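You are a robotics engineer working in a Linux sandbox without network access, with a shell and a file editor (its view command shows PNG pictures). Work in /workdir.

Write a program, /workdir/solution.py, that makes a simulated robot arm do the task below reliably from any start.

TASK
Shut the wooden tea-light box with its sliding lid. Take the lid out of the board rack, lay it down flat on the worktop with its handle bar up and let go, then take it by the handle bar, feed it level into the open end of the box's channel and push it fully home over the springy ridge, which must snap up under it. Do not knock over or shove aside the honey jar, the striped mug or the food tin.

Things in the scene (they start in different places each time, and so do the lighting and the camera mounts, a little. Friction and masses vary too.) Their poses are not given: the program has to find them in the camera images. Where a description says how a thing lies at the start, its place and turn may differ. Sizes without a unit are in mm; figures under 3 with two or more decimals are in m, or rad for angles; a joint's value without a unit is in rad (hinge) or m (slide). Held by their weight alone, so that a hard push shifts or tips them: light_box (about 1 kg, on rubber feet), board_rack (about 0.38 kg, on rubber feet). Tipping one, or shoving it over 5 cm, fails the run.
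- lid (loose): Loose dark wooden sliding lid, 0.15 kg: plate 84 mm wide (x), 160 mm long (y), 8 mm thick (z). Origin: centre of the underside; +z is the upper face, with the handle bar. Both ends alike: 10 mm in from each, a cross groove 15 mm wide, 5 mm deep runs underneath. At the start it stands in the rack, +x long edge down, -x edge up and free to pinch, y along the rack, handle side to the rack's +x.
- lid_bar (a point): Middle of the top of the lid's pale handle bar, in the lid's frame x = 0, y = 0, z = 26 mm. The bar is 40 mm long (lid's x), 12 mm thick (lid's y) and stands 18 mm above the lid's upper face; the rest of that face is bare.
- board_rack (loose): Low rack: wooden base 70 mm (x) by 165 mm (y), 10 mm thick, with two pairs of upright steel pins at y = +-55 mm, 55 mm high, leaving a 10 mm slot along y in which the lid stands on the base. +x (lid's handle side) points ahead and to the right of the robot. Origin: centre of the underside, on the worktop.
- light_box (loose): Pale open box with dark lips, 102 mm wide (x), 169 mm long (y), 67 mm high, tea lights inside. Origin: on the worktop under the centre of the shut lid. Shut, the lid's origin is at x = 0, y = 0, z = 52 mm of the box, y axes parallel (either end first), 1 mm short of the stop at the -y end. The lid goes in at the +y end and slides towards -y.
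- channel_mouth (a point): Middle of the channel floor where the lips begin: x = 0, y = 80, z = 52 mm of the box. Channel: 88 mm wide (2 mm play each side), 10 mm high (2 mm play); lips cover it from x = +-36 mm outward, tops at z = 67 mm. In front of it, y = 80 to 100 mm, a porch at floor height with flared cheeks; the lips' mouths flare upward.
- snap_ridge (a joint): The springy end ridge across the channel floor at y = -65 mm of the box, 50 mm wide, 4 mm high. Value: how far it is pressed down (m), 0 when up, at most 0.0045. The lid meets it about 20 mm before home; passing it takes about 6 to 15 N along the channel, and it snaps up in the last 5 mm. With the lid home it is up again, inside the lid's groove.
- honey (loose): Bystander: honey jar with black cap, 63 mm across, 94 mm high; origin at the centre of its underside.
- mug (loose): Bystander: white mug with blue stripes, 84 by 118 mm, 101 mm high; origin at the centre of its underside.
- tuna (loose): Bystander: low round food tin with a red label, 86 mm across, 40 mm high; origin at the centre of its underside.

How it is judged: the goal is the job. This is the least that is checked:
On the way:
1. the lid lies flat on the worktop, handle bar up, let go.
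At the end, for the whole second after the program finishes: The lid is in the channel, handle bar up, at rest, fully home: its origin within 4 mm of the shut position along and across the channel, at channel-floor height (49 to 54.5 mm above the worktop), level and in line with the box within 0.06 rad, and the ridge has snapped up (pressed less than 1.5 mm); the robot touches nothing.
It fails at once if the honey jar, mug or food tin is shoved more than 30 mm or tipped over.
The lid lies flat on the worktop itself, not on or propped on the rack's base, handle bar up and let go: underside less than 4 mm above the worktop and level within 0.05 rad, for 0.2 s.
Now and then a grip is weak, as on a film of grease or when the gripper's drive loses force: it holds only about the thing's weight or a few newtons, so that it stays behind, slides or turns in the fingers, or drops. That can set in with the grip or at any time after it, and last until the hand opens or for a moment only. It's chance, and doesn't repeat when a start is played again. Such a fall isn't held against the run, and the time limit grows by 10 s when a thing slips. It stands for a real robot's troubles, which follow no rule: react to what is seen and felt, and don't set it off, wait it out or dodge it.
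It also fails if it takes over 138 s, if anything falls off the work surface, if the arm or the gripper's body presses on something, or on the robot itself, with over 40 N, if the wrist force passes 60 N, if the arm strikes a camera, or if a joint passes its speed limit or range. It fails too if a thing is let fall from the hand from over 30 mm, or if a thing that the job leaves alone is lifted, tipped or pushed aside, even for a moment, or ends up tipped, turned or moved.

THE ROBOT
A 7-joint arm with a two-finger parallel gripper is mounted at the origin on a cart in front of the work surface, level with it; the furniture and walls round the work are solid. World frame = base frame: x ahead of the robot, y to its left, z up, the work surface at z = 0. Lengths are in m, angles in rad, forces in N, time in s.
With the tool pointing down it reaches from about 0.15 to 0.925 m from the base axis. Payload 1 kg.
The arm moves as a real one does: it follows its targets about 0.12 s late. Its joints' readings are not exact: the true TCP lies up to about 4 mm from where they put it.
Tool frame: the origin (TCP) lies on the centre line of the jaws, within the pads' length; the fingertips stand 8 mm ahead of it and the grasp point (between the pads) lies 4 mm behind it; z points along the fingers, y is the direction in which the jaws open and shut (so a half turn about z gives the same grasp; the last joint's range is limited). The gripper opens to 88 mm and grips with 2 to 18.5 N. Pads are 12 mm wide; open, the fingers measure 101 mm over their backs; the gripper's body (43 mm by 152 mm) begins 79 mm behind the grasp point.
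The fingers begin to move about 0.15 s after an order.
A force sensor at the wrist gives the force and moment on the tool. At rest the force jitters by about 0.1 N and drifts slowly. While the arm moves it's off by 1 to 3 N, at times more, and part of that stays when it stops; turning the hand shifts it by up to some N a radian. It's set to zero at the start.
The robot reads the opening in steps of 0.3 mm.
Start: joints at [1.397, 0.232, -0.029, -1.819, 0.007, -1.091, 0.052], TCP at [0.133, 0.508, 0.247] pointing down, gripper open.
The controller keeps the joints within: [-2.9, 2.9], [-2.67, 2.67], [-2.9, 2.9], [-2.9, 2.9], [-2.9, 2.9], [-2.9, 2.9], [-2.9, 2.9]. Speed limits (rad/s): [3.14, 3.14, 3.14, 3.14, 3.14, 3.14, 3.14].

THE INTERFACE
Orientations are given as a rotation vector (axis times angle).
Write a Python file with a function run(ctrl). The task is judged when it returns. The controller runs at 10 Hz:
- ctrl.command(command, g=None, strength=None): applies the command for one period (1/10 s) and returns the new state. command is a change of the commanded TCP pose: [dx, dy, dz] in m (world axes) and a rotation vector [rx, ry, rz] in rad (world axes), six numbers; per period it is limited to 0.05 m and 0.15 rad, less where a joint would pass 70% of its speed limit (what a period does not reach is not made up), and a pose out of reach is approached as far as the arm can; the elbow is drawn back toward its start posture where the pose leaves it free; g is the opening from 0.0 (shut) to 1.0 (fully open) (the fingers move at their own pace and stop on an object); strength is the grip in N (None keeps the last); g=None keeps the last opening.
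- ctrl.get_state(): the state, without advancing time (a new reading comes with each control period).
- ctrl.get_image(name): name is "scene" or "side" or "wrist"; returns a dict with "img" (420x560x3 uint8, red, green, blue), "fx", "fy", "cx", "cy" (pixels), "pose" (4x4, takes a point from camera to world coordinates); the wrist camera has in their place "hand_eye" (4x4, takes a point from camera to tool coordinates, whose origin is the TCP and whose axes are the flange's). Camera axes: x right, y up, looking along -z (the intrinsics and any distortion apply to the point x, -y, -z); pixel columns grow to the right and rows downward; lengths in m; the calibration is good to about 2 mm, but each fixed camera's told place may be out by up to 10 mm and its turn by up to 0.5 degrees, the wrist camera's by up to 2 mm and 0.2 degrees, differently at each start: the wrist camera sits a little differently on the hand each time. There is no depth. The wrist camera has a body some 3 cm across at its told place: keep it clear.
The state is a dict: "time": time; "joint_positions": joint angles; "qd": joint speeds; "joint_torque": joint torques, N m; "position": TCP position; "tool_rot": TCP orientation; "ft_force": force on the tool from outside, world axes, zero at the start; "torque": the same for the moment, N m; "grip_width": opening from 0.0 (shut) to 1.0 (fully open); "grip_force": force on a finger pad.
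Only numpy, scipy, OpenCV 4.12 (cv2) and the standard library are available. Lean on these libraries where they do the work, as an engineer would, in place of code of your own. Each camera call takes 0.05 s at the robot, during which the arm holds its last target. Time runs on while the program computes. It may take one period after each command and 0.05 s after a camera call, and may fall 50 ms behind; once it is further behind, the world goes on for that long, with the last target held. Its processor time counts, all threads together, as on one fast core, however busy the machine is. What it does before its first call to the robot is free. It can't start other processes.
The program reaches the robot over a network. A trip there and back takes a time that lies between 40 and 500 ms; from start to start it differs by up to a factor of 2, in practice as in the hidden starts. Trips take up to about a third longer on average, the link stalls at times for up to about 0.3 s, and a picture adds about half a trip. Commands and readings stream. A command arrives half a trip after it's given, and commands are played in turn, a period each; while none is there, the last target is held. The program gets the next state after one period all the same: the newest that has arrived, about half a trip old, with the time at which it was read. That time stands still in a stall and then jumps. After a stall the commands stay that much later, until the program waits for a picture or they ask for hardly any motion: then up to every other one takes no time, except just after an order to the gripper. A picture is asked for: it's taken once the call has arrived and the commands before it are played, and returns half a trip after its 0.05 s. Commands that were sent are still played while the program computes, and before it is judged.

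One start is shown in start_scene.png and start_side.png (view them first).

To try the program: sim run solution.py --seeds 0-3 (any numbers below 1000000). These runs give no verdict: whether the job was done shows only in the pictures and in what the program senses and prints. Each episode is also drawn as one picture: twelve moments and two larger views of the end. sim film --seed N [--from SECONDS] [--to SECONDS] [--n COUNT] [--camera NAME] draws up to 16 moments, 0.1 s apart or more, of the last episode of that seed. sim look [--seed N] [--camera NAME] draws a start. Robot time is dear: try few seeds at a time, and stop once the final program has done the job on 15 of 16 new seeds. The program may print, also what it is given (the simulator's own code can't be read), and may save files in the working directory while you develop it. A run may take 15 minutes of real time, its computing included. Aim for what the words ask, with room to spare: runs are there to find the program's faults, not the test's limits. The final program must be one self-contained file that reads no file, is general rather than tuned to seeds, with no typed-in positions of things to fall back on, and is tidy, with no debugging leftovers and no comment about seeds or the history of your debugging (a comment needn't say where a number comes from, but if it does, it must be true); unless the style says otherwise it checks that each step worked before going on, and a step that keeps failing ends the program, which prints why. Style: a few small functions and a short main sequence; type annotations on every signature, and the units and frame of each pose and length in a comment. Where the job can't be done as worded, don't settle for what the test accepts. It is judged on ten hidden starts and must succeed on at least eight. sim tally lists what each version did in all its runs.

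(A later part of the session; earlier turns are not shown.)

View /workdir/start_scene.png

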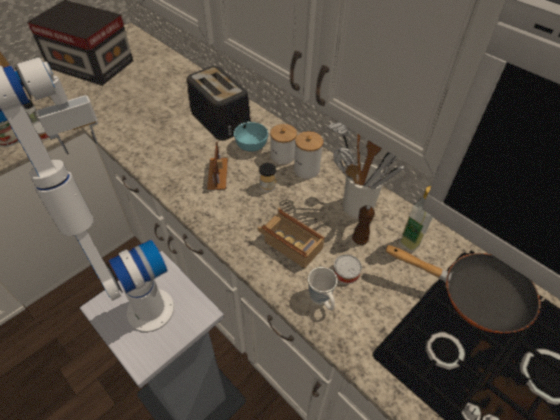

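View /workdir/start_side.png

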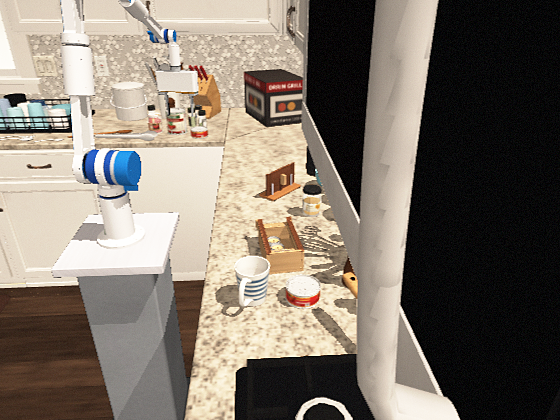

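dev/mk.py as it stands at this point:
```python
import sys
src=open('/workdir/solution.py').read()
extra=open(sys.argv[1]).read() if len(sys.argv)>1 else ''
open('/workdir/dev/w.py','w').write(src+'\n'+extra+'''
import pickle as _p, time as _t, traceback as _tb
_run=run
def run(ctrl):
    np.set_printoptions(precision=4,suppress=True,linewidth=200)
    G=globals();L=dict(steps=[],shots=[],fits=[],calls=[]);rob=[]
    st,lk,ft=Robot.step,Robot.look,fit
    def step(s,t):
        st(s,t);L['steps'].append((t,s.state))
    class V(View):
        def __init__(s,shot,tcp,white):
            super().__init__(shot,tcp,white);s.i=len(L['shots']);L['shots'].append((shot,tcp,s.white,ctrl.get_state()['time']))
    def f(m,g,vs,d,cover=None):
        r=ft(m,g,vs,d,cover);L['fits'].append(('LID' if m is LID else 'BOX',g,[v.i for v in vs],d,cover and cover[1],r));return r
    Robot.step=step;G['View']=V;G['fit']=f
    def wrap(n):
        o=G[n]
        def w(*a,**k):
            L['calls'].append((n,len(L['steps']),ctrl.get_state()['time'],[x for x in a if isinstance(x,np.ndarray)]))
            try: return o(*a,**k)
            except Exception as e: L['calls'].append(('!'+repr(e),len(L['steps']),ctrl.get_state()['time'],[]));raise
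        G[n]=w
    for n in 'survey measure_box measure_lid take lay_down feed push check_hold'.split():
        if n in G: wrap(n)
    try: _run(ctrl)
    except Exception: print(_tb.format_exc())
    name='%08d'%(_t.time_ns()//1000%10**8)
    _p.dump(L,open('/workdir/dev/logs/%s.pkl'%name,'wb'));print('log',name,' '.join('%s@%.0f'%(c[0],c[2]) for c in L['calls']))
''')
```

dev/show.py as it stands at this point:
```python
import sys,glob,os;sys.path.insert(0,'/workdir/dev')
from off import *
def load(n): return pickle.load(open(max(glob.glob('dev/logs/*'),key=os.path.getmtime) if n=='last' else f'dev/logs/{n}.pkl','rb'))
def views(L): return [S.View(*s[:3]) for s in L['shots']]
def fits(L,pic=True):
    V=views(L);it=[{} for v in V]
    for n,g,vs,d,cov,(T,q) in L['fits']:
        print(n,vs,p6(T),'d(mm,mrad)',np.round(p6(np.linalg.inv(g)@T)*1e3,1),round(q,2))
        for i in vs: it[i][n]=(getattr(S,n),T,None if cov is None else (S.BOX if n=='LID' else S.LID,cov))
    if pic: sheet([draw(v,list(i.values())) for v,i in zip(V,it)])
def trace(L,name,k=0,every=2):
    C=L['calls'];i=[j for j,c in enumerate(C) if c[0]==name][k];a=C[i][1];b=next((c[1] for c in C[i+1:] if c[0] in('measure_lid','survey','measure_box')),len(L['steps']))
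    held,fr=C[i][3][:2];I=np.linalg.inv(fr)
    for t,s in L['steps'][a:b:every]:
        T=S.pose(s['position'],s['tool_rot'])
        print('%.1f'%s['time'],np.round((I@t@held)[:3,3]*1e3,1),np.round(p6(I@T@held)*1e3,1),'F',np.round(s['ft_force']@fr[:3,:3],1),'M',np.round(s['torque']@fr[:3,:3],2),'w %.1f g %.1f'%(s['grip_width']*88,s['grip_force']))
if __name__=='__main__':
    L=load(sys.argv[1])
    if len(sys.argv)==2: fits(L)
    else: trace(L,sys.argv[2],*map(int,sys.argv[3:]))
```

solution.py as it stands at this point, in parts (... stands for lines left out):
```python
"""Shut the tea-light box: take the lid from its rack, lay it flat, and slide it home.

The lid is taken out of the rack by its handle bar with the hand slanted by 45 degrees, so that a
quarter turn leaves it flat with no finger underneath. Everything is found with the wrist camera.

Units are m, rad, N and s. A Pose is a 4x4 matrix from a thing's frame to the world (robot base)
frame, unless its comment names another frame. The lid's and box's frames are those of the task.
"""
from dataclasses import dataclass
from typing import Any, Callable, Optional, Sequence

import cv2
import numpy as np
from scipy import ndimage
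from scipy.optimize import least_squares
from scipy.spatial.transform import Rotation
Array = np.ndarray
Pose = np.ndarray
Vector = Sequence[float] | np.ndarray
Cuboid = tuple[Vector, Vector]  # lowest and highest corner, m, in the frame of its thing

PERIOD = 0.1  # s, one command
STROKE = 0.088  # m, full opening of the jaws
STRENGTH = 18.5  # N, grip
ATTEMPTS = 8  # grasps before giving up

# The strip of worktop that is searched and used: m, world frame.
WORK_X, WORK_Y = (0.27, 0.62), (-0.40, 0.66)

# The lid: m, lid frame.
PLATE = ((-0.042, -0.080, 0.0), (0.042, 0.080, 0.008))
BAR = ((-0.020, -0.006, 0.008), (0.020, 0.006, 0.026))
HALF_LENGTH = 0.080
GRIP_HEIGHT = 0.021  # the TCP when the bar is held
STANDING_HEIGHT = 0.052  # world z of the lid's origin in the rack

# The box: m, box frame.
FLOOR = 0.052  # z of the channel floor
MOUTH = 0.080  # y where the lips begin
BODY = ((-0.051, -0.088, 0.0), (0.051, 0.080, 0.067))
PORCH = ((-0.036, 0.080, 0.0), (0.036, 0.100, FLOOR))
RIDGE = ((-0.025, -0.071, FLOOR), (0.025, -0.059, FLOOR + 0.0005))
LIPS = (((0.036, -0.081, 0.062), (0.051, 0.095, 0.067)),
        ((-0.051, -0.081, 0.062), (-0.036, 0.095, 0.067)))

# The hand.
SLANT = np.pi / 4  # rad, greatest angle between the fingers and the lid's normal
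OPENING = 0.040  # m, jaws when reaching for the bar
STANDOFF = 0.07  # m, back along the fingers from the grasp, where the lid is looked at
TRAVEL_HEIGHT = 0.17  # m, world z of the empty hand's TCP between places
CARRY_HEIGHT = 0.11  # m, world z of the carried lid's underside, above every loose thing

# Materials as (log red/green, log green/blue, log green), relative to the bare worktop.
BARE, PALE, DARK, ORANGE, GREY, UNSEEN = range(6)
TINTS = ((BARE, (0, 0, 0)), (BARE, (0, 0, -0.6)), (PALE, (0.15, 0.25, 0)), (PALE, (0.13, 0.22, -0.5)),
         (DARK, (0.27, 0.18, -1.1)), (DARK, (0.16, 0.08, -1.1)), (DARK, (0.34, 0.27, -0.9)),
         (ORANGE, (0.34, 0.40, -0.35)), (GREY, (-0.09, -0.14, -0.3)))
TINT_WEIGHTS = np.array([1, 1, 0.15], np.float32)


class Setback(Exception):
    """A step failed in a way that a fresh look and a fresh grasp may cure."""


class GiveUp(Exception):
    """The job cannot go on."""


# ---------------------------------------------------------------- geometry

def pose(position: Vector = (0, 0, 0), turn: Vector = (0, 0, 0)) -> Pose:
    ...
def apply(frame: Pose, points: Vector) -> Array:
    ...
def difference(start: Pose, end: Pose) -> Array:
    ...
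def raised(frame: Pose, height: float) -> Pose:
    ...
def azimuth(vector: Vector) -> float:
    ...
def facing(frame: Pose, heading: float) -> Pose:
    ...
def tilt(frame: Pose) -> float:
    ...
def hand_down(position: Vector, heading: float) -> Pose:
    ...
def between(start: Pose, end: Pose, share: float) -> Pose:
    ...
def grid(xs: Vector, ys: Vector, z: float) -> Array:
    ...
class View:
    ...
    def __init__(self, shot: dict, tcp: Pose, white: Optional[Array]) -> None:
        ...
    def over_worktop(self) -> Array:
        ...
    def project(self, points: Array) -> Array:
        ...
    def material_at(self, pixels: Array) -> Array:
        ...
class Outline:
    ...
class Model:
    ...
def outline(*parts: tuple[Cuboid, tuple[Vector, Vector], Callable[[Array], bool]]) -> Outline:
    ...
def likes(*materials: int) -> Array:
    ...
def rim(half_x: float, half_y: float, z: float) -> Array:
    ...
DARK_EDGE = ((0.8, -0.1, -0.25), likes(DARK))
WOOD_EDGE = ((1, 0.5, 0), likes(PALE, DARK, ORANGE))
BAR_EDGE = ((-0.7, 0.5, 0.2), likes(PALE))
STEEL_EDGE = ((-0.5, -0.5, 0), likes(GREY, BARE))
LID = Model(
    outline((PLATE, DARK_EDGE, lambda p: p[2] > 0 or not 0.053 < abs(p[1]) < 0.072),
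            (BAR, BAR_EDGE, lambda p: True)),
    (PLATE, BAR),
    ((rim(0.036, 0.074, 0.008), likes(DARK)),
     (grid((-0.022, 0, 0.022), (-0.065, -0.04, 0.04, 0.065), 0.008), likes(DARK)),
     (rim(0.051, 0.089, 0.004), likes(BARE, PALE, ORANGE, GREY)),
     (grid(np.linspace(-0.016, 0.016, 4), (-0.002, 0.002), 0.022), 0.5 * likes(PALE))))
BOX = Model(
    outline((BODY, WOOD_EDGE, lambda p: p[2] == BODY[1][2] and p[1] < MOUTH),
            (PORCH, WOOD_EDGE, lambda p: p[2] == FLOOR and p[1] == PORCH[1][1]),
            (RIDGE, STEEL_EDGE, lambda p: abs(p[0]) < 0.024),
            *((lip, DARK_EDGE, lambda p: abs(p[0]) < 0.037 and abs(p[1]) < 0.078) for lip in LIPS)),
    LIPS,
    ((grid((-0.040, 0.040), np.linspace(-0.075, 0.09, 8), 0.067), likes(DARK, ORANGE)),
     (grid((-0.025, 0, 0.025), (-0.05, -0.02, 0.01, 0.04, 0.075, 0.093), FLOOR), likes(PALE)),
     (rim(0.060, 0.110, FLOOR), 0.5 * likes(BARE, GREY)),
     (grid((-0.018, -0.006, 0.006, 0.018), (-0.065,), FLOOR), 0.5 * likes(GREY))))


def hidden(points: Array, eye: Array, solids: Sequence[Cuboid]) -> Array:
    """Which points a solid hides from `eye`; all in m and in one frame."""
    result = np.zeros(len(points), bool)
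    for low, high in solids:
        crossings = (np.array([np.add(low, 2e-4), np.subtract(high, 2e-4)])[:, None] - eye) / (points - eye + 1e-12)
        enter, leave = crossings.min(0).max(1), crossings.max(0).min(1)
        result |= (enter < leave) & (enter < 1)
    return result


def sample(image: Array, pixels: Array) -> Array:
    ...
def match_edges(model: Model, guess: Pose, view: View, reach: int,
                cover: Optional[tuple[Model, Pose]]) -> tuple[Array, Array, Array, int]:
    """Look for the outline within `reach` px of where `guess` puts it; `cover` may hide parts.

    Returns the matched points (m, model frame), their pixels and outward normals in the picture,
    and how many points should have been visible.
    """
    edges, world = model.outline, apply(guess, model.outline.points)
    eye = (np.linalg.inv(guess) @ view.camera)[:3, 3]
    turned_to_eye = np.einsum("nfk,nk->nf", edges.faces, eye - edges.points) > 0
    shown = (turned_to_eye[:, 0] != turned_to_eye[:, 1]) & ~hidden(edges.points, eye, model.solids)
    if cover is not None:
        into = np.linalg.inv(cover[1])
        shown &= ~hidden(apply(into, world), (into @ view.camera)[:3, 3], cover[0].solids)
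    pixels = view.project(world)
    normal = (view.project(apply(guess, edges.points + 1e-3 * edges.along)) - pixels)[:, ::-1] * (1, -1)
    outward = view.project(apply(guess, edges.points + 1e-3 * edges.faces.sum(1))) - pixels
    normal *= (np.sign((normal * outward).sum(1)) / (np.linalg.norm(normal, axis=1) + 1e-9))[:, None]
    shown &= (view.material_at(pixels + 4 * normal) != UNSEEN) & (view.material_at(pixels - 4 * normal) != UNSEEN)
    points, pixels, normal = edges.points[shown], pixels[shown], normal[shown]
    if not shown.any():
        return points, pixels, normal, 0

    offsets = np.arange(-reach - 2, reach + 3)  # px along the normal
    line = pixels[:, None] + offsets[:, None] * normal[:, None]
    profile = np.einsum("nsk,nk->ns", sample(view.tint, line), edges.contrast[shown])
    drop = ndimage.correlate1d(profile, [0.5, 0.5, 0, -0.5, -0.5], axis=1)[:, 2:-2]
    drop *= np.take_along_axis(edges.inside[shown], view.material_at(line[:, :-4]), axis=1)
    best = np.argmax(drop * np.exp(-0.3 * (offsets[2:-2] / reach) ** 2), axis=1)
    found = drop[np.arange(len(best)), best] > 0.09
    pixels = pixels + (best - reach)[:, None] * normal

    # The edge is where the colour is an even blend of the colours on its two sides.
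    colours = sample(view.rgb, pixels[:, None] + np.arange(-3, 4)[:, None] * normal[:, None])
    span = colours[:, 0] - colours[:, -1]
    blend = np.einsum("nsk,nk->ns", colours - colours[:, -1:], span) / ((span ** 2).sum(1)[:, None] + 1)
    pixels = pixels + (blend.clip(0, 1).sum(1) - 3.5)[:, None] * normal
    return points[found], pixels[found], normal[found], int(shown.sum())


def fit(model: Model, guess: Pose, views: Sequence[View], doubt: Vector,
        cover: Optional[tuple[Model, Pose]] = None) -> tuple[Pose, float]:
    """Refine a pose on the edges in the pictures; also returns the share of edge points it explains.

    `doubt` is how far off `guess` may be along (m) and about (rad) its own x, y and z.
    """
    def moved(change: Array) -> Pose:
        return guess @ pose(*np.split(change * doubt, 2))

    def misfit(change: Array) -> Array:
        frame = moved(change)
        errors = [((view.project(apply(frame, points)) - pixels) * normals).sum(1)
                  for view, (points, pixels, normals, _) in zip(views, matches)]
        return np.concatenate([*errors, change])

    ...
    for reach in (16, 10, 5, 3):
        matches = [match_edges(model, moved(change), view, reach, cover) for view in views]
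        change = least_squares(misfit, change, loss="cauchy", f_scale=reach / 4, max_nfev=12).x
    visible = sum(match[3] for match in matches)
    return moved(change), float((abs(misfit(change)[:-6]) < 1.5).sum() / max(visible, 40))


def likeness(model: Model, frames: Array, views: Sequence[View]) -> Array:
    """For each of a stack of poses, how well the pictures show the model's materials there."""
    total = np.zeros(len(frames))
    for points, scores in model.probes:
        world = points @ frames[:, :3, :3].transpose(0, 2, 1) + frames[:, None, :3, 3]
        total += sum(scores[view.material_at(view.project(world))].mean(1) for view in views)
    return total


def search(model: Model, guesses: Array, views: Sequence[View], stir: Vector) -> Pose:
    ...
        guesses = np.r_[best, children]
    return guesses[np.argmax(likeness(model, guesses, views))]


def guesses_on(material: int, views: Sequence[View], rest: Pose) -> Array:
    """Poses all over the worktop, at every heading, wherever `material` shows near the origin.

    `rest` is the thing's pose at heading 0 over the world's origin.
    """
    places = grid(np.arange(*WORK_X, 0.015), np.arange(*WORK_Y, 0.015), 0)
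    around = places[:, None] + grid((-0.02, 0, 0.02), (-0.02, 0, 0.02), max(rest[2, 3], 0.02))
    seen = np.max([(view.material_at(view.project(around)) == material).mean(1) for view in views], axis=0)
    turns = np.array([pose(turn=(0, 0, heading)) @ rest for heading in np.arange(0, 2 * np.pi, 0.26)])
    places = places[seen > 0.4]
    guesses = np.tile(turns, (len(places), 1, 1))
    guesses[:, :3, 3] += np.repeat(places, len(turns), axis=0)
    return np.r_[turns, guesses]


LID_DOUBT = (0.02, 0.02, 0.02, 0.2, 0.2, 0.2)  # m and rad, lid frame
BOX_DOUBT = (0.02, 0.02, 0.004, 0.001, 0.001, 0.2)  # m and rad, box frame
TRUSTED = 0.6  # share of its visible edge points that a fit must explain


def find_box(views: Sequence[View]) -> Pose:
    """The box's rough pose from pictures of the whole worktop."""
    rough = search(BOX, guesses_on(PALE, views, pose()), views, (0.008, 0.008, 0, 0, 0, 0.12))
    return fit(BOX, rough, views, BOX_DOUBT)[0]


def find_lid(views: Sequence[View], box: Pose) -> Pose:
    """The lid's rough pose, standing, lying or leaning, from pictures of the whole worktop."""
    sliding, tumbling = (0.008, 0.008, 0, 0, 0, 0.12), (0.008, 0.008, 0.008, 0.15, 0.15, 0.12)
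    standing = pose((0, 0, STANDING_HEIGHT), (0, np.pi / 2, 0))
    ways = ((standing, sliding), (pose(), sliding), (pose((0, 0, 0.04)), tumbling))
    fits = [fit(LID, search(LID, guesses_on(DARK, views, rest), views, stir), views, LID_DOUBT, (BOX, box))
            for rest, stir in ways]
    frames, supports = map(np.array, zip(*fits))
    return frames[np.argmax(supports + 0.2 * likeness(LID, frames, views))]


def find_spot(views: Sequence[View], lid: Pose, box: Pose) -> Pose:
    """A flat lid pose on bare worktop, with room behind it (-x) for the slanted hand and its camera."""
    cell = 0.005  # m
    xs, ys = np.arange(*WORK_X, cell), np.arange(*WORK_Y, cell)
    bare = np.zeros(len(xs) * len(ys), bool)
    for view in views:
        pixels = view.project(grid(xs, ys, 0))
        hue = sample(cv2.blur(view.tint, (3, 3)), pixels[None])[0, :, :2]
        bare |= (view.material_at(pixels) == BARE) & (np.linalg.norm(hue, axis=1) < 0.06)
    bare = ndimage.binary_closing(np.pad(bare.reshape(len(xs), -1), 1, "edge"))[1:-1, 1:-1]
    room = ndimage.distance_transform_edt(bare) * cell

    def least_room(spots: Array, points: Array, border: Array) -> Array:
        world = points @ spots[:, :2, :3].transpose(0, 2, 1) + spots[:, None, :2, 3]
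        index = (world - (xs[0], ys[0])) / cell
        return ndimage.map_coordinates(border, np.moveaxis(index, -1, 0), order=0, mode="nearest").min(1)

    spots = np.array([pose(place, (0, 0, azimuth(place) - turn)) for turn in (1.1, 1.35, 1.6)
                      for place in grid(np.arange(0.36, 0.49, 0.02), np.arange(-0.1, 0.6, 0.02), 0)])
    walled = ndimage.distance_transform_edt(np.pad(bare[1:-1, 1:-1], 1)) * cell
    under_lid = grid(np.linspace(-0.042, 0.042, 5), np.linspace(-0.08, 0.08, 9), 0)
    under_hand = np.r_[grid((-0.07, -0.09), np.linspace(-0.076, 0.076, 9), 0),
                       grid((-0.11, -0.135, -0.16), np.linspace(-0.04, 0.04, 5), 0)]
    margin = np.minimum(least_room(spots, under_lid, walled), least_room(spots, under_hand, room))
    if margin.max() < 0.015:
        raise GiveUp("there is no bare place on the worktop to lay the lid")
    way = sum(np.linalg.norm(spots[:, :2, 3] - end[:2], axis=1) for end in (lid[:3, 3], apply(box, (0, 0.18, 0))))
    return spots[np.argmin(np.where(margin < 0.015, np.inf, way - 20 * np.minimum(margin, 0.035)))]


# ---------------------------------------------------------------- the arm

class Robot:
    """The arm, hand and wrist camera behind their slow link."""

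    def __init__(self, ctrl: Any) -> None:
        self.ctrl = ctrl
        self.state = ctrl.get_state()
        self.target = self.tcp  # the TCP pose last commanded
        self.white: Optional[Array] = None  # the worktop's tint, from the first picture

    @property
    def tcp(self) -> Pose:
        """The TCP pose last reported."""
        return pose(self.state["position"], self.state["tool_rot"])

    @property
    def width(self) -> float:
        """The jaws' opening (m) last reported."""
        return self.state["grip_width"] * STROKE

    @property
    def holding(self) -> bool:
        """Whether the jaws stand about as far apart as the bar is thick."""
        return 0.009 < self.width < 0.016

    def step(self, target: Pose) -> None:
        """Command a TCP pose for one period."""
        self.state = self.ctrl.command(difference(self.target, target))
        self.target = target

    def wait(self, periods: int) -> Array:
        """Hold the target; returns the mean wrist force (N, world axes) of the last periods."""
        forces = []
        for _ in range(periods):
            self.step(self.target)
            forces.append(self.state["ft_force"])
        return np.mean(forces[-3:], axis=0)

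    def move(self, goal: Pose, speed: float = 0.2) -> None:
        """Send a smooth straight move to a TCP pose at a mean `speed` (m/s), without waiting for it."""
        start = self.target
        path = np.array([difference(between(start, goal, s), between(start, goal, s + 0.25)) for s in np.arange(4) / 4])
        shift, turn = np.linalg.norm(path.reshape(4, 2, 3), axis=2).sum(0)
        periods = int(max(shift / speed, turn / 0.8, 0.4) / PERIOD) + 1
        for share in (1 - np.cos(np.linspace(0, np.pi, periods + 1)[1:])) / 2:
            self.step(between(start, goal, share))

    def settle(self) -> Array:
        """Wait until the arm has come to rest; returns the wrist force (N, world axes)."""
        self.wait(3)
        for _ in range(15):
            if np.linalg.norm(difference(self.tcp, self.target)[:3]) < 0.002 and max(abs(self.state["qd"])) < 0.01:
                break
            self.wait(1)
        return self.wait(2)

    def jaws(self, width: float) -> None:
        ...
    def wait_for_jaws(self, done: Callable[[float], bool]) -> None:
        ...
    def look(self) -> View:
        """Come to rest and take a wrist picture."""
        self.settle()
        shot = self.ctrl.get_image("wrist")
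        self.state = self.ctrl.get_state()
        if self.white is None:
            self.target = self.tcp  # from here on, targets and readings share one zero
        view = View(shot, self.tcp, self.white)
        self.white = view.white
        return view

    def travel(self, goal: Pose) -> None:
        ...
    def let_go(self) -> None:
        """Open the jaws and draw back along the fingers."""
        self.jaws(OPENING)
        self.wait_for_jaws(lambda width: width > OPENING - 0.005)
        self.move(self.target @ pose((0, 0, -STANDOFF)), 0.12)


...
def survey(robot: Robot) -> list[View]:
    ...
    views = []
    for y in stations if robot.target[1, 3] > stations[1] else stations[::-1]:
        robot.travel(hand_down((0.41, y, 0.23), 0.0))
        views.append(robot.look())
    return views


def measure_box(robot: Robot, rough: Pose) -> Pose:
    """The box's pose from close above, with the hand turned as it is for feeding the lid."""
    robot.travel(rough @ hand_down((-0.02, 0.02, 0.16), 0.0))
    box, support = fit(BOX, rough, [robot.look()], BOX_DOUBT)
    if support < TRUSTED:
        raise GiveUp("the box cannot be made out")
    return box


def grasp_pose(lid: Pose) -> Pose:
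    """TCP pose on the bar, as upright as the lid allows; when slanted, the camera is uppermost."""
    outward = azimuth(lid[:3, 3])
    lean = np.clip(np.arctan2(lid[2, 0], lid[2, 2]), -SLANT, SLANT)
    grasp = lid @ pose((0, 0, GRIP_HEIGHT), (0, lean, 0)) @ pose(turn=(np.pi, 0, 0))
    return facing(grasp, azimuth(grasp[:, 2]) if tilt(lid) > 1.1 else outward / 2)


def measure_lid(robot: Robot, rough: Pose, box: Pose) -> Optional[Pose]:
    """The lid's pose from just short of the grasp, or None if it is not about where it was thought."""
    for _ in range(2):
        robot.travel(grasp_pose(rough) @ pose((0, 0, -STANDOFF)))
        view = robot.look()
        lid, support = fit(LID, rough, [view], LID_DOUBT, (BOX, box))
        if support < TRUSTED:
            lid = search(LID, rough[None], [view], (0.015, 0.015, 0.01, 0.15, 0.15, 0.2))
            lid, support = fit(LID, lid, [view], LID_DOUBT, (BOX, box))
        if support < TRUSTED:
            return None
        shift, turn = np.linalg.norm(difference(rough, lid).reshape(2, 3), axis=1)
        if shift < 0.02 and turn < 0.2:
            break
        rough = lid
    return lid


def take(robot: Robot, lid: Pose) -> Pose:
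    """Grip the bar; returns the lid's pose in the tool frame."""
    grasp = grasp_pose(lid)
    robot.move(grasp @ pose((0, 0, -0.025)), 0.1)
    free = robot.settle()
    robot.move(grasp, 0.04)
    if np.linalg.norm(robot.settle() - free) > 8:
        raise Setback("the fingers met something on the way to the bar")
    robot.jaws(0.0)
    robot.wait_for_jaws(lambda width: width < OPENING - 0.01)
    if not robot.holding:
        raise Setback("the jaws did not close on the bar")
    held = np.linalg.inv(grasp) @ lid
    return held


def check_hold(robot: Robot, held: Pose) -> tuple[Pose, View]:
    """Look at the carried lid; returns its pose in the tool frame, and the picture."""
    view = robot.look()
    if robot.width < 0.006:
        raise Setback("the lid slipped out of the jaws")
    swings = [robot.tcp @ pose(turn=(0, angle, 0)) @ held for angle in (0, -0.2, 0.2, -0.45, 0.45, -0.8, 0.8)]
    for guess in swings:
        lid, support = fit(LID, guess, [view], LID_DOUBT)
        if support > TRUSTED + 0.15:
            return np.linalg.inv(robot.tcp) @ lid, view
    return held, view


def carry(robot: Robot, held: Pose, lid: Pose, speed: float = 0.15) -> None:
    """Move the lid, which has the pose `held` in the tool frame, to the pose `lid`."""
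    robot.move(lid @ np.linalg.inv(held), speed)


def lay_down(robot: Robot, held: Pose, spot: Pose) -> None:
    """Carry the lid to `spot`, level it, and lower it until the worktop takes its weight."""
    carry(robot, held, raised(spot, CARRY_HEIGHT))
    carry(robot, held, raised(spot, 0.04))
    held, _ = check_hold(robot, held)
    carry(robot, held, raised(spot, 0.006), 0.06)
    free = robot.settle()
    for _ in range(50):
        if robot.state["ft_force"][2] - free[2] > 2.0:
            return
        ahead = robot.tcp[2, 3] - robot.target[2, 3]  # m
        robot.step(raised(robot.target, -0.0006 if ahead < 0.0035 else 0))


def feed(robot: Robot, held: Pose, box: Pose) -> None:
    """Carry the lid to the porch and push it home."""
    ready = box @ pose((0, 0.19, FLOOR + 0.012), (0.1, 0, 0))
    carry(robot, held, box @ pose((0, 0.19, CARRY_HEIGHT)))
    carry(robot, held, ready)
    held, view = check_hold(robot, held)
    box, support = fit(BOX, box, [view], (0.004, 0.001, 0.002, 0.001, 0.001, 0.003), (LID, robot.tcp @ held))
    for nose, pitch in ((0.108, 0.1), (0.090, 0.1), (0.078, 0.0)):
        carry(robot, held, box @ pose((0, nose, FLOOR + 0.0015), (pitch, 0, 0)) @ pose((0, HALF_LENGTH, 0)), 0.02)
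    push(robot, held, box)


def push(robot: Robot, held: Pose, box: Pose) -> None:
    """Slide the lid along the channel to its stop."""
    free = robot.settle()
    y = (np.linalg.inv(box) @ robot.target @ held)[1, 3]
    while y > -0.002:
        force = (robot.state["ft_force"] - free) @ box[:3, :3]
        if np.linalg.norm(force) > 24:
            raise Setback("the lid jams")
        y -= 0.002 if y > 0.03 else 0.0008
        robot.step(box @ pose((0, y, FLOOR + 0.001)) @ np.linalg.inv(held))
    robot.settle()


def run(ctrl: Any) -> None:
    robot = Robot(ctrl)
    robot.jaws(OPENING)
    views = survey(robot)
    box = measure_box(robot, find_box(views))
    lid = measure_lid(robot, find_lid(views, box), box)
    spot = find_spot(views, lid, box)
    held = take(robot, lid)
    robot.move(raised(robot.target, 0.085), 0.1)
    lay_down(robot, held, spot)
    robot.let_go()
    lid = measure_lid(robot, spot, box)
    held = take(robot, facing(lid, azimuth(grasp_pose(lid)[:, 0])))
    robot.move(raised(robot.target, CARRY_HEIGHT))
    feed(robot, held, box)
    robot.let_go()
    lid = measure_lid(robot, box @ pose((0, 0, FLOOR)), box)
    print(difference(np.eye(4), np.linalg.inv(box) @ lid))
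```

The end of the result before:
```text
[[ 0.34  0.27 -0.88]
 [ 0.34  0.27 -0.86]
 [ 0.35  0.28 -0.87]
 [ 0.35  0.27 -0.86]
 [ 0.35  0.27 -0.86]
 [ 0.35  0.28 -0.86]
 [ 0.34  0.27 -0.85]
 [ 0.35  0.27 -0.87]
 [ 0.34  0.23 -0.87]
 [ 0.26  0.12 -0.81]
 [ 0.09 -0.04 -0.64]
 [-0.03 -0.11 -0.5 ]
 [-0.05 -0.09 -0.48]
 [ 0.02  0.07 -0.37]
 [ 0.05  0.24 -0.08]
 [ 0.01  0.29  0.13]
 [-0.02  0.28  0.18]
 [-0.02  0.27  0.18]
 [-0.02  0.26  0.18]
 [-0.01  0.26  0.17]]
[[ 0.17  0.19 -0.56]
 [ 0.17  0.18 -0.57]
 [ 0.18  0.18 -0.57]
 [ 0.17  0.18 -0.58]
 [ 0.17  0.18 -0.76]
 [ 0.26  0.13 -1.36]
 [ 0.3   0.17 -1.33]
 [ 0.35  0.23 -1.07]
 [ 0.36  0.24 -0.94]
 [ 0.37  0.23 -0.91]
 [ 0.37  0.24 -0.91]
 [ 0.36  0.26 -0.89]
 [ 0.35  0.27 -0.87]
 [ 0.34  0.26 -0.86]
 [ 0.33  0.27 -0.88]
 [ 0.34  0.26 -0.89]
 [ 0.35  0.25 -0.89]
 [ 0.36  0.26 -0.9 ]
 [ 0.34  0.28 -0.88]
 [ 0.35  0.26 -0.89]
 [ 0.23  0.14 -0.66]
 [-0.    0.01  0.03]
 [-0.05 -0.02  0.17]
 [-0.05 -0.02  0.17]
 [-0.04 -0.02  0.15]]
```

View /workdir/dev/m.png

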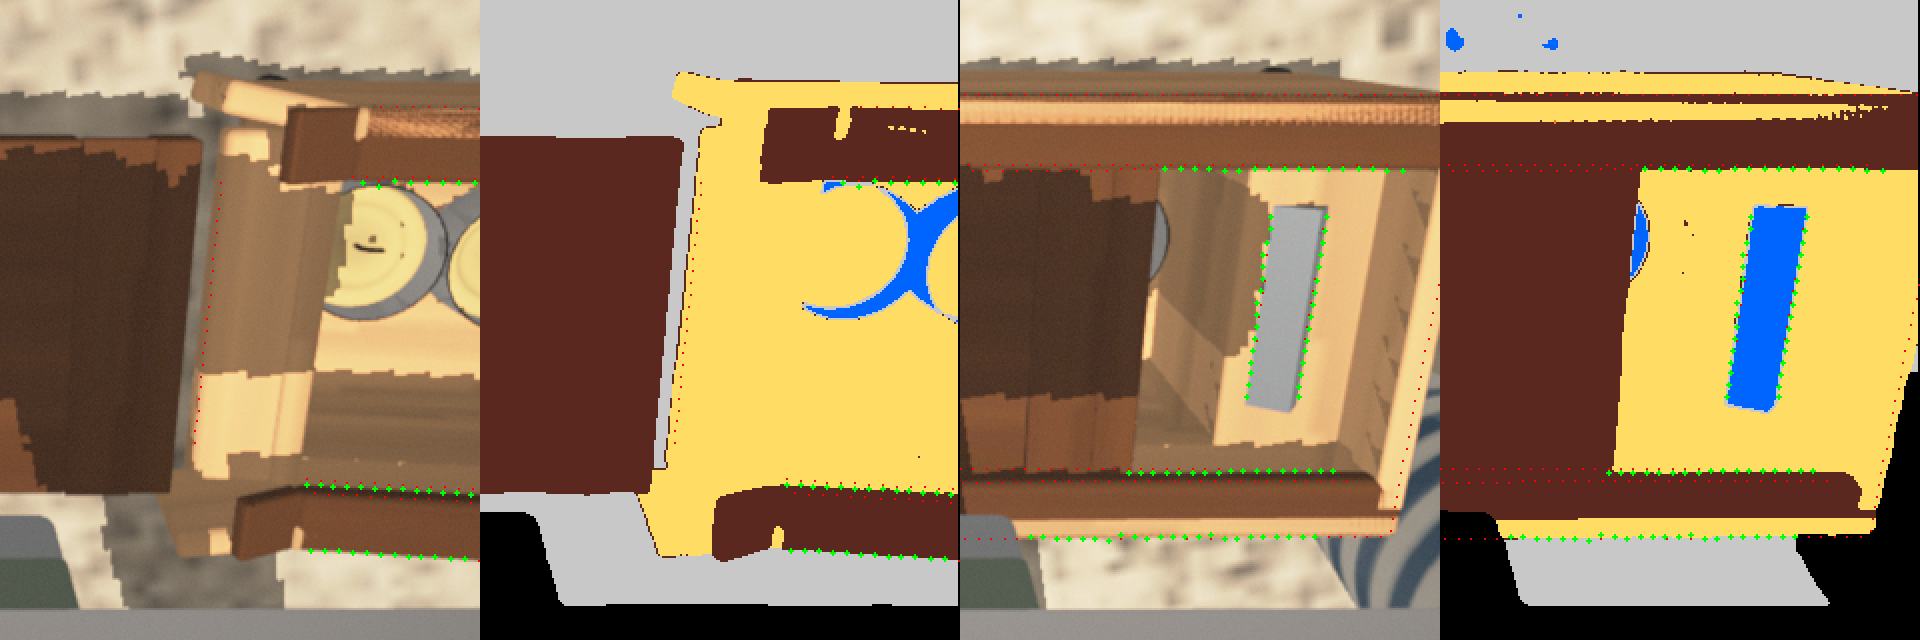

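```bash
cd /workdir; python3 - <<'E'
s=open('solution.py').read()
def rep(a,b):
    global s
    assert s.count(a)==1,a
    s=s.replace(a,b)
def span(a,b,new):
    global s
    i=s.index(a);j=s.index(b,i) if b else len(s)
    s=s[:i]+new+s[j:]
rep('''quarter turn leaves it flat with no finger underneath. Everything is found with the wrist camera.
''','''quarter turn leaves it flat with no finger underneath. Over the ridge it is pressed down as well as
pushed, or the box would skid. Everything is found with the wrist camera.
''')
rep('''ATTEMPTS = 8  # grasps before giving up
''','''PRESS = 22.0  # N, down on the lid while it passes the ridge
SETBACKS = 5  # failed steps before giving up
''')
rep('TRAVEL_HEIGHT = 0.17 ','TRAVEL_HEIGHT = 0.135 ')
rep('CARRY_HEIGHT = 0.11 ','CARRY_HEIGHT = 0.115 ')
rep('''def hidden(points: Array, eye: Array, solids: Sequence[Cuboid]) -> Array:
    """Which points a solid hides from `eye`; all in m and in one frame."""''','''def hidden(points: Array, eye: Array, solids: Sequence[Cuboid], depth: float = 1.0) -> Array:
    """Which sight lines meet a solid within `depth` times the point's distance (m, all in one frame)."""''')
rep('(enter < 1)','(enter < depth)')
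rep('cover[0].solids)','cover[0].solids, depth=1.08)')
span('    def misfit(change','def likeness','''    def errors(change: Array) -> Array:
        frame = moved(change)
        return np.concatenate([((view.project(apply(frame, points)) - pixels) * normals).sum(1)
                               for view, (points, pixels, normals, _) in zip(views, matches)])

    def misfit(change: Array) -> Array:
        off = errors(change)  # px
        return np.r_[0.5 * off / np.sqrt(np.hypot(1, 4 * off / reach)), change]

    change = np.zeros(6)
    for reach in (16, 10, 5, 3):
        matches = [match_edges(model, moved(change), view, reach, cover) for view in views]
        change = least_squares(misfit, change, max_nfev=12).x
    visible = sum(match[3] for match in matches)
    return moved(change), float((abs(errors(change)) < 1.5).sum() / max(visible, 40))


def best_fit(model: Model, guesses: Sequence[Pose], view: View, doubt: Vector,
             cover: Optional[tuple[Model, Pose]] = None) -> Optional[Pose]:
    """The best of the fits from several guesses, or None if it explains too little."""
    fits = [fit(model, guess, [view], doubt, cover) for guess in guesses]
    best, support = max(fits, key=lambda result: result[1])
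    return best if support > TRUSTED else None


def along(frame: Pose, shifts: Vector) -> list[Pose]:
    """`frame` shifted along its own y by each of `shifts` (m)."""
    return [frame @ pose((0, shift, 0)) for shift in shifts]


''')
span('LID_DOUBT = ','def find_box','')
rep('''TINT_WEIGHTS = np.array([1, 1, 0.15], np.float32)
''','''TINT_WEIGHTS = np.array([1, 1, 0.15], np.float32)

# How far a guessed pose may be off along (m) and about (rad) the thing's own x, y and z.
LID_DOUBT = (0.02, 0.02, 0.02, 0.2, 0.2, 0.2)
BOX_DOUBT = (0.02, 0.02, 0.004, 0.0005, 0.0005, 0.2)
KNOWN_BOX_DOUBT = (0.004, 0.004, 0.002, 0.0005, 0.0005, 0.003)
TRUSTED = 0.55  # share of its visible edge points that a fit must explain
''')
rep('''    `rest` is the thing's pose at heading 0 over the world's origin.
''','''    `rest` is the thing's pose at heading 0 over the world's origin. If that lays its z axis
    sideways, as in the rack, only headings that point it ahead and to the right are tried.
''')
rep('''    places = places[seen > 0.4]
''','''    turns = turns[turns[:, 0, 2] - turns[:, 1, 2] > -0.01]
    places = places[seen > 0.4]
''')
span('def find_lid','def find_spot','''def find_lid(views: Sequence[View], box: Pose, racked: bool) -> Pose:
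    """The lid's rough pose from pictures of the whole worktop; unless `racked`, it may lie or lean."""
    sliding, tumbling = (0.008, 0.008, 0, 0, 0, 0.12), (0.008, 0.008, 0.008, 0.15, 0.15, 0.12)
    ways = [(pose((0, 0, STANDING_HEIGHT), (0, np.pi / 2, 0)), sliding)]
    if not racked:
        ways += [(pose(), sliding), (pose((0, 0, 0.025)), tumbling), (pose((0, 0, 0.06)), tumbling)]
    fits = [fit(LID, search(LID, guesses_on(DARK, views, rest), views, stir), views, LID_DOUBT, (BOX, box))
            for rest, stir in ways]
    frames, supports = map(np.array, zip(*fits))
    return frames[np.argmax(supports + 0.2 * likeness(LID, frames, views))]


def shows_bar(view: View, lid: Pose) -> bool:
    """Whether the pale bar is where the lid's pose puts it."""
    points = grid(np.linspace(-0.018, 0.018, 7), (-0.002, 0.002), 0.023)
    return bool((view.material_at(view.project(apply(lid, points))) == PALE).mean() > 0.2)


''')
span('class Robot','    @property\n    def tcp','''class Robot:
    """The arm, hand and wrist camera behind their slow link."""

    def __init__(self, ctrl: Any) -> None:
        self.ctrl = ctrl
        self.state = ctrl.get_state()
        self.target = self.tcp  # the TCP pose last commanded
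        self.held: Optional[Pose] = None  # the lid's pose in the tool frame while it is gripped
        self.lid = pose()  # where the lid was last seen or felt
        self.white: Optional[Array] = None  # the worktop's tint, from the first picture

''')
span('    @property\n    def holding','    def wait(','''    def step(self, target: Pose) -> None:
        """Command a TCP pose for one period, watching that a gripped lid stays in the jaws."""
        self.state = self.ctrl.command(difference(self.target, target))
        self.target = target
        if self.held is not None:
            if self.width < 0.006:
                self.held = None
                raise Setback("the lid slipped out of the jaws")
            self.lid = self.tcp @ self.held

''')
rep('speed: float = 0.2)','speed: float = 0.25)')
rep('turn / 0.8,','turn / 0.85,')
rep('''    def settle(self)''','''    def carry(self, lid: Pose, speed: float = 0.18) -> None:
        """Like `move`, for a pose of the gripped lid."""
        self.move(lid @ np.linalg.inv(self.held), speed)

    def settle(self)''')
rep('''        if self.white is None:
            self.target = self.tcp  # from here on, targets and readings share one zero
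''','''        if self.white is None or np.linalg.norm(difference(self.tcp, self.target)[:3]) > 0.003:
            self.target = self.tcp  # the controller takes changes, so bring the tally into line
''')
rep('''        self.jaws(OPENING)
        self.wait_for_jaws''','''        self.held = None
        self.jaws(OPENING)
        self.wait_for_jaws''')
span('def measure_box',None,'''def measure_box(robot: Robot, rough: Pose) -> Pose:
    """The box's pose from close above, with the hand turned as it is for feeding the lid."""
    robot.travel(rough @ hand_down((-0.02, 0.02, 0.16), 0.0))
    box = best_fit(BOX, along(rough, (0, -0.012, -0.024)), robot.look(), BOX_DOUBT)
    if box is None:
        raise GiveUp("the box cannot be made out")
    return box


def in_box(lid: Pose, box: Pose) -> Pose:
    """The lid's pose in the box frame, with its ends named so that the y axes agree."""
    return facing(np.linalg.inv(box) @ lid, 0.0)


def in_channel(lid: Pose, box: Pose) -> bool:
    """Whether the lid's front end is under the lips."""
    x, y, z, *turn = difference(pose((0, 0, FLOOR)), in_box(lid, box))
    return bool(abs(x) < 0.008 and -0.03 < y < 0.15 and -0.012 < z < 0.006 and np.linalg.norm(turn) < 0.13)


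def is_home(lid: Pose, box: Pose) -> bool:
    """Whether the lid is so near the stop that the ridge lies in its groove."""
    return in_channel(lid, box) and in_box(lid, box)[1, 3] < 0.0015


def lies_flat(lid: Pose) -> bool:
    """Whether the lid lies on the worktop itself, bar up."""
    return bool(tilt(lid) < 0.04 and lid[2, 3] < 0.007)


def grasp_pose(lid: Pose) -> Pose:
    """TCP pose on the bar, as upright as the lid allows; for a standing lid the camera is uppermost."""
    lean = np.clip(np.arctan2(lid[2, 0], lid[2, 2]), -SLANT, SLANT)
    grasp = lid @ pose((0, 0, GRIP_HEIGHT), (0, lean, 0)) @ pose(turn=(np.pi, 0, 0))
    return facing(grasp, azimuth(grasp[:, 2]) if tilt(lid) > 1.1 else azimuth(lid[:3, 3]) / 2)


def inspect(robot: Robot, rough: Pose, box: Pose) -> tuple[Optional[Pose], Pose]:
    """Look from just short of the grasp; returns the lid's pose (None if not there) and the box's."""
    for _ in range(3):
        robot.travel(grasp_pose(rough) @ pose((0, 0, -STANDOFF)))
        view = robot.look()
        if in_channel(rough, box):
            seen = best_fit(BOX, along(box, (0, -0.01, -0.02, -0.03)), view, BOX_DOUBT, (LID, rough))
            box = box if seen is None else seen
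        nearby = search(LID, rough[None], [view], (0.015, 0.015, 0.01, 0.15, 0.15, 0.2))
        lid = best_fit(LID, [*along(rough, (0, -0.014, 0.014)), nearby], view, LID_DOUBT, (BOX, box))
        if lid is None or not shows_bar(view, lid):
            return None, box
        shift, turn = np.linalg.norm(difference(grasp_pose(rough), grasp_pose(lid)).reshape(2, 3), axis=1)
        if shift < 0.02 and turn < 0.2:
            return lid, box
        rough = lid
    return None, box


def locate(robot: Robot, box: Pose) -> tuple[Pose, Pose]:
    """Poses of lid and box: look where the lid was last, and failing that all over the worktop."""
    lid, box = inspect(robot, robot.lid, box)
    if lid is None:
        lid, box = inspect(robot, find_lid(survey(robot), box, racked=False), box)
    if lid is None:
        raise GiveUp("the lid cannot be found with its handle bar in reach")
    robot.lid = lid
    return lid, box


def take(robot: Robot, lid: Pose) -> None:
    """Grip the lid by its bar."""
    grasp = grasp_pose(lid)
    robot.move(grasp @ pose((0, 0, -0.025)), 0.1)
    free = robot.state["ft_force"]
    robot.move(grasp, 0.04)
    if np.linalg.norm(robot.settle() - free) > 8:
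        raise Setback("the fingers met something on the way to the bar")
    robot.jaws(0.0)
    robot.wait_for_jaws(lambda width: width < OPENING - 0.01)
    if not 0.009 < robot.width < 0.016:
        raise Setback("the jaws did not close on the bar")
    robot.held = facing(np.linalg.inv(grasp) @ lid, 0.0)


def lift(robot: Robot, box: Pose) -> None:
    """Raise the gripped lid clear of everything, first drawing it out if it is caught under the lips."""
    x, y, z = apply(in_box(robot.lid, box), (0, -HALF_LENGTH, 0))
    if abs(x) < 0.02 and y < 0.105 and abs(z - FLOOR) < 0.015:
        robot.move(pose(box[:3, 1] * (0.11 - y)) @ robot.target, 0.05)
    robot.move(raised(robot.target, max(CARRY_HEIGHT - lowest(robot.target @ robot.held), 0)), 0.12)


def lowest(lid: Pose) -> float:
    """World z (m) of the lid's lowest corner."""
    return float(apply(lid, grid(*np.array(PLATE).T[:2], 0))[:, 2].min())


def check_hold(robot: Robot) -> tuple[View, bool]:
    """Look at how the lid sits in the jaws; returns the picture and whether it sits as it was gripped."""
    view = robot.look()
    swings = [robot.tcp @ pose(turn=(0, angle, 0)) @ robot.held for angle in (0, -0.25, 0.25, -0.6, 0.6)]
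    lid = best_fit(LID, swings, view, LID_DOUBT)
    if lid is None:
        return view, False
    shift, turn = np.linalg.norm(difference(swings[0], lid).reshape(2, 3), axis=1)
    robot.held = np.linalg.inv(robot.tcp) @ lid
    return view, bool(shift < 0.008 and turn < 0.1)


def lay_down(robot: Robot, spot: Pose) -> None:
    """Carry the lifted lid to `spot`, level it, and lower it until the worktop takes its weight."""
    spot = facing(spot, azimuth(spot[:, 0]) + np.pi)
    robot.carry(raised(spot, CARRY_HEIGHT))
    robot.carry(raised(spot, 0.04))
    check_hold(robot)
    hand = spot @ np.linalg.inv(robot.held)
    if np.pi - tilt(hand) > SLANT + 0.15:  # levelling it would put the camera on the worktop
        hand = robot.target
    robot.move(raised(hand, 0.004 - lowest(hand @ robot.held)), 0.06)
    free = robot.settle()
    for _ in range(40):
        if robot.state["ft_force"][2] - free[2] > 1.2:
            robot.move(robot.tcp)
            return
        ahead = robot.tcp[2, 3] - robot.target[2, 3]  # m
        robot.step(raised(robot.target, -0.0004 if ahead < 0.0025 else 0))
    raise GiveUp("the worktop cannot be felt under the lid")


def line_up(robot: Robot, box: Pose) -> Pose:
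    """Bring the lifted lid before the porch; returns the box's pose as seen together with the lid."""
    robot.carry(box @ pose((0, FEED_START, CARRY_HEIGHT)))
    robot.carry(raised(box @ feed_pose(FEED_START), 0.003))
    view, firm = check_hold(robot)
    if not firm:
        raise Setback("the lid has shifted in the jaws")
    seen = best_fit(BOX, along(box, (0, -0.008)), view, KNOWN_BOX_DOUBT, (LID, robot.tcp @ robot.held))
    if seen is None:
        raise Setback("the channel's mouth is not where it was")
    return seen


def feed_pose(y: float) -> Pose:
    """The lid's pose in the box frame when its middle is at `y` (m).

    It is level from the lips on; before that its tail is raised a little, to pass over the rack's pins.
    """
    front = y - HALF_LENGTH
    pitch = np.interp(front, (MOUTH, MOUTH + 0.012), (0, 0.09))
    return pose((0, front, FLOOR + 0.001), (pitch, 0, 0)) @ pose((0, HALF_LENGTH, 0))


def feed(robot: Robot, box: Pose) -> None:
    """Slide the gripped lid into the channel, until its middle is over the box."""
    start = in_box(robot.target @ robot.held, box)[1, 3]
    robot.carry(box @ feed_pose(start), 0.02)
    free, drag, y = robot.settle(), 0.0, start
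    while y > PRESS_START:
        drag += 0.4 * ((robot.state["ft_force"] - free) @ box[:3, 1] - drag)  # N, smoothed
        if drag > 4.0:
            raise Setback("the lid jams in the channel")
        y -= 0.0015 if y > 0.145 else 0.003
        robot.step(box @ feed_pose(y) @ np.linalg.inv(robot.held))


def push_home(robot: Robot, box: Pose) -> None:
    """Press the lid down, which holds the box on the worktop, and push it over the ridge to the stop."""
    free = robot.state["ft_force"]
    y = in_box(robot.target @ robot.held, box)[1, 3]
    sink, pressed, dwell = 0.0015, False, 0  # m below the height of feeding; periods at the stop
    for _ in range(200):
        _, along_force, up_force = (robot.state["ft_force"] - free) @ box[:3, :3]
        sink = np.clip(sink + 7e-6 * (PRESS - up_force), 0, 0.010)
        pressed |= up_force > 0.8 * PRESS or sink >= 0.010
        if pressed or y > 0.024:
            y = max(y - 0.0009, -0.005)  # aims past the stop, because the arm gives under the push
        dwell += y == -0.005
        if dwell > 10 or along_force > 30:
            break
        robot.step(raised(box @ feed_pose(y), -sink) @ np.linalg.inv(robot.held))
    robot.move(raised(robot.tcp, 0.0005))


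def recover(robot: Robot, box: Pose, spot: Pose) -> None:
    """After a setback, get the hand empty and clear, setting the lid down if it is not supported."""
    if robot.held is not None and not (in_channel(robot.lid, box) and in_box(robot.lid, box)[1, 3] < 0.11):
        try:
            lift(robot, box)
            lay_down(robot, spot)
        except Setback as setback:
            print("Setback:", setback)
    robot.let_go()


def shut_box(robot: Robot) -> None:
    """The main sequence: look at the lid, do the step that its place calls for, let go, and look again."""
    robot.jaws(OPENING)
    views = survey(robot)
    box = measure_box(robot, find_box(views))
    robot.lid = find_lid(views, box, racked=True)
    spot = find_spot(views, robot.lid, box)
    for _ in range(ROUNDS):
        lid, box = locate(robot, box)
        if is_home(lid, box):
            return
        try:
            take(robot, lid)
            if in_channel(lid, box):
                feed(robot, box)
                push_home(robot, box)
            elif lies_flat(lid):
                lift(robot, box)
                box = line_up(robot, box)
                feed(robot, box)
                push_home(robot, box)
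            else:
                lift(robot, box)
                lay_down(robot, spot)
            robot.let_go()
        except Setback as setback:
            print("Setback:", setback)
            recover(robot, box, spot)
    raise GiveUp("the lid is still not home after every attempt")


def run(ctrl: Any) -> None:
    """Do the job and say how it ended."""
    try:
        shut_box(Robot(ctrl))
        print("The lid is home.")
    except GiveUp as reason:
        print("Stopped:", reason)
''')
rep('SETBACKS = 5  # failed steps before giving up','ROUNDS = 7  # looks at the lid before giving up; three are needed if nothing goes wrong')
rep('''MOUTH = 0.080  # y where the lips begin
''','''MOUTH = 0.080  # y where the lips begin
FEED_START = 0.19  # y of the lid's middle when it is lined up
PRESS_START = 0.07  # y of the lid's middle from which it is pressed down
''')
open('solution.py','w').write(s)
E
sed -i "s/'survey measure_box measure_lid take lay_down feed push check_hold'/'survey measure_box inspect take lift lay_down line_up feed push_home recover'/" dev/mk.py
python3 - <<'E'
s=open('/workdir/dev/mk.py').read()
s=s.replace("L['steps'].append((t,s.state))","L['steps'].append((t,s.state,s.held))")
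s=s.replace("    Robot.step=step;","""    ih=is_home
    def ish(lid,box):
        print('  lid',np.round(lid[:3,3]*1e3,1),'tilt %.3f'%tilt(lid),'in box',np.round(difference(np.eye(4),in_box(lid,box))*1e3,1),'box',np.round(box[:3,3]*1e3,1));return ih(lid,box)
    G['is_home']=ish
    Robot.step=step;""")
open('/workdir/dev/mk.py','w').write(s)
s=open('/workdir/dev/show.py').read()
a=s.index('def fits');b=s.index("if __name__")
s=s[:a]+'''def fits(L,pic=True):
    V=views(L);it=[{} for v in V];best={}
    for f in L['fits']:
        k=(f[0],tuple(f[2]))
        if k not in best or f[5][1]>best[k][5][1]: best[k]=f
    for n,g,vs,d,cov,(T,q) in best.values():
        print(n,vs,p6(T),'d(mm,mrad)',np.round(p6(np.linalg.inv(g)@T)*1e3,1),round(q,2))
        for i in vs: it[i][n]=(getattr(S,n),T,None if cov is None else (S.BOX if n=='LID' else S.LID,cov))
    if pic: sheet([draw(v,list(i.values())) for v,i in zip(V,it)],n=3 if len(V)<10 else 4)
def trace(L,name,k=0,every=2):
    C=L['calls'];i=[j for j,c in enumerate(C) if c[0]==name][k];a=C[i][1];b=next((c[1] for c in C[i+1:] if c[0] in('inspect','survey','measure_box')),len(L['steps']))
    fr=C[i][3][0];I=np.linalg.inv(fr);held=np.eye(4)
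    for t,s,h in L['steps'][a:b:every]:
        T=S.pose(s['position'],s['tool_rot']);held=held if h is None else h
        print('%.1f'%s['time'],np.round((I@t@held)[:3,3]*1e3,1),np.round((I@T@held)[:3,3]*1e3,1),'F',np.round(s['ft_force']@fr[:3,:3],1),'w %.1f g %.1f'%(s['grip_width']*88,s['grip_force']))
'''+s[b:]
open('/workdir/dev/show.py','w').write(s)
E
python3 dev/mk.py; sim run dev/w.py --seeds 35; python3 dev/show.py last;  python3 dev/show.py last feed 0 3
```

View /workdir/dev/m.png

```text
seed 35: ran (21.57 s, 0.36 s of it while the program computed)
  peaks (forces smoothed over 0.04 s; joint_speed as a share of its limit): {'wrist_N': 0.74, 'joint_speed': 0.64}
  printed:
    Traceback (most recent call last):
      File "/workdir/dev/w.py", line 822, in run
        try: _run(ctrl)
             ~~~~^^^^^^
      File "/workdir/dev/w.py", line 789, in run
        shut_box(Robot(ctrl))
        ~~~~~~~~^^^^^^^^^^^^^
      File "/workdir/dev/w.py", line 763, in shut_box
        lid, box = locate(robot, box)
                   ~~~~~~^^^^^^^^^^^^
      File "/workdir/dev/w.py", line 621, in locate
        lid, box = inspect(robot, robot.lid, box)
                   ~~~~~~~^^^^^^^^^^^^^^^^^^^^^^^
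      File "/workdir/dev/w.py", line 817, in w
        try: return o(*a,**k)
                    ~^^^^^^^^
      File "/workdir/dev/w.py", line 608, in inspect
        nearby = search(LID, rough[None], [view], (0.015, 0.015, 0.01, 0.15, 0.15, 0.2))
      File "/workdir/dev/w.py", line 369, in search
        children[:, :3, :3] = Rotation.from_rotvec(noise[:, 3:]).as_matrix() @ children[:, :3, :3]
                              ~~~~~~~~~~~~~~~~~~~~~~~~~~~~~~~~~~~~~~~~~~~~~~~^~~~~~~~~~~~~~~~~~~~~
    ValueError: operands could not be broadcast together with remapped shapes [original->remapped]: (600,3,3)->(600,newaxis,newaxis) (15,3,3)->(15,newaxis,newaxis)  and requested shape (3,3)
    
    log 17863859 survey@0 measure_box@12 inspect@15 !ValueError('operands could not be broadcast together with remapped shapes [original->remapped]: (600,3,3)->(600,newaxis,newaxis) (15,3,3)->(15,newaxis,newaxis)  and requested shape (3,3)')@20
seed 35 drawn, picture: /workdir/pics/film_6_35.png
1 run
BOX [0, 1, 2] [ 0.4746 -0.0706  0.0006 -0.     -0.      0.1229] d(mm,mrad) [-0.3 -4.4  0.6 -0.  -0.   7.4] 0.54
BOX [3] [ 0.4742 -0.0701 -0.0015 -0.      0.      0.1147] d(mm,mrad) [-0.3  0.5 -2.2 -0.   0.  -8.1] 0.89
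LID [0, 1, 2] [ 0.4833  0.195   0.0511  1.0652  1.3057 -1.0653] d(mm,mrad) [ 0.9  2.8  5.3 14.6  7.7 -6.3] 0.66
Traceback (most recent call last):
  File "/workdir/dev/show.py", line 23, in <module>
    else: trace(L,sys.argv[2],*map(int,sys.argv[3:]))
          ~~~~~^^^^^^^^^^^^^^^^^^^^^^^^^^^^^^^^^^^^^^
  File "/workdir/dev/show.py", line 15, in trace
    C=L['calls'];i=[j for j,c in enumerate(C) if c[0]==name][k];a=C[i][1];b=next((c[1] for c in C[i+1:] if c[0] in('inspect','survey','measure_box')),len(L['steps']))
                   ~~~~~~~~~~~~~~~~~~~~~~~~~~~~~~~~~~~~~~~~~^^^
IndexError: list index out of range
```

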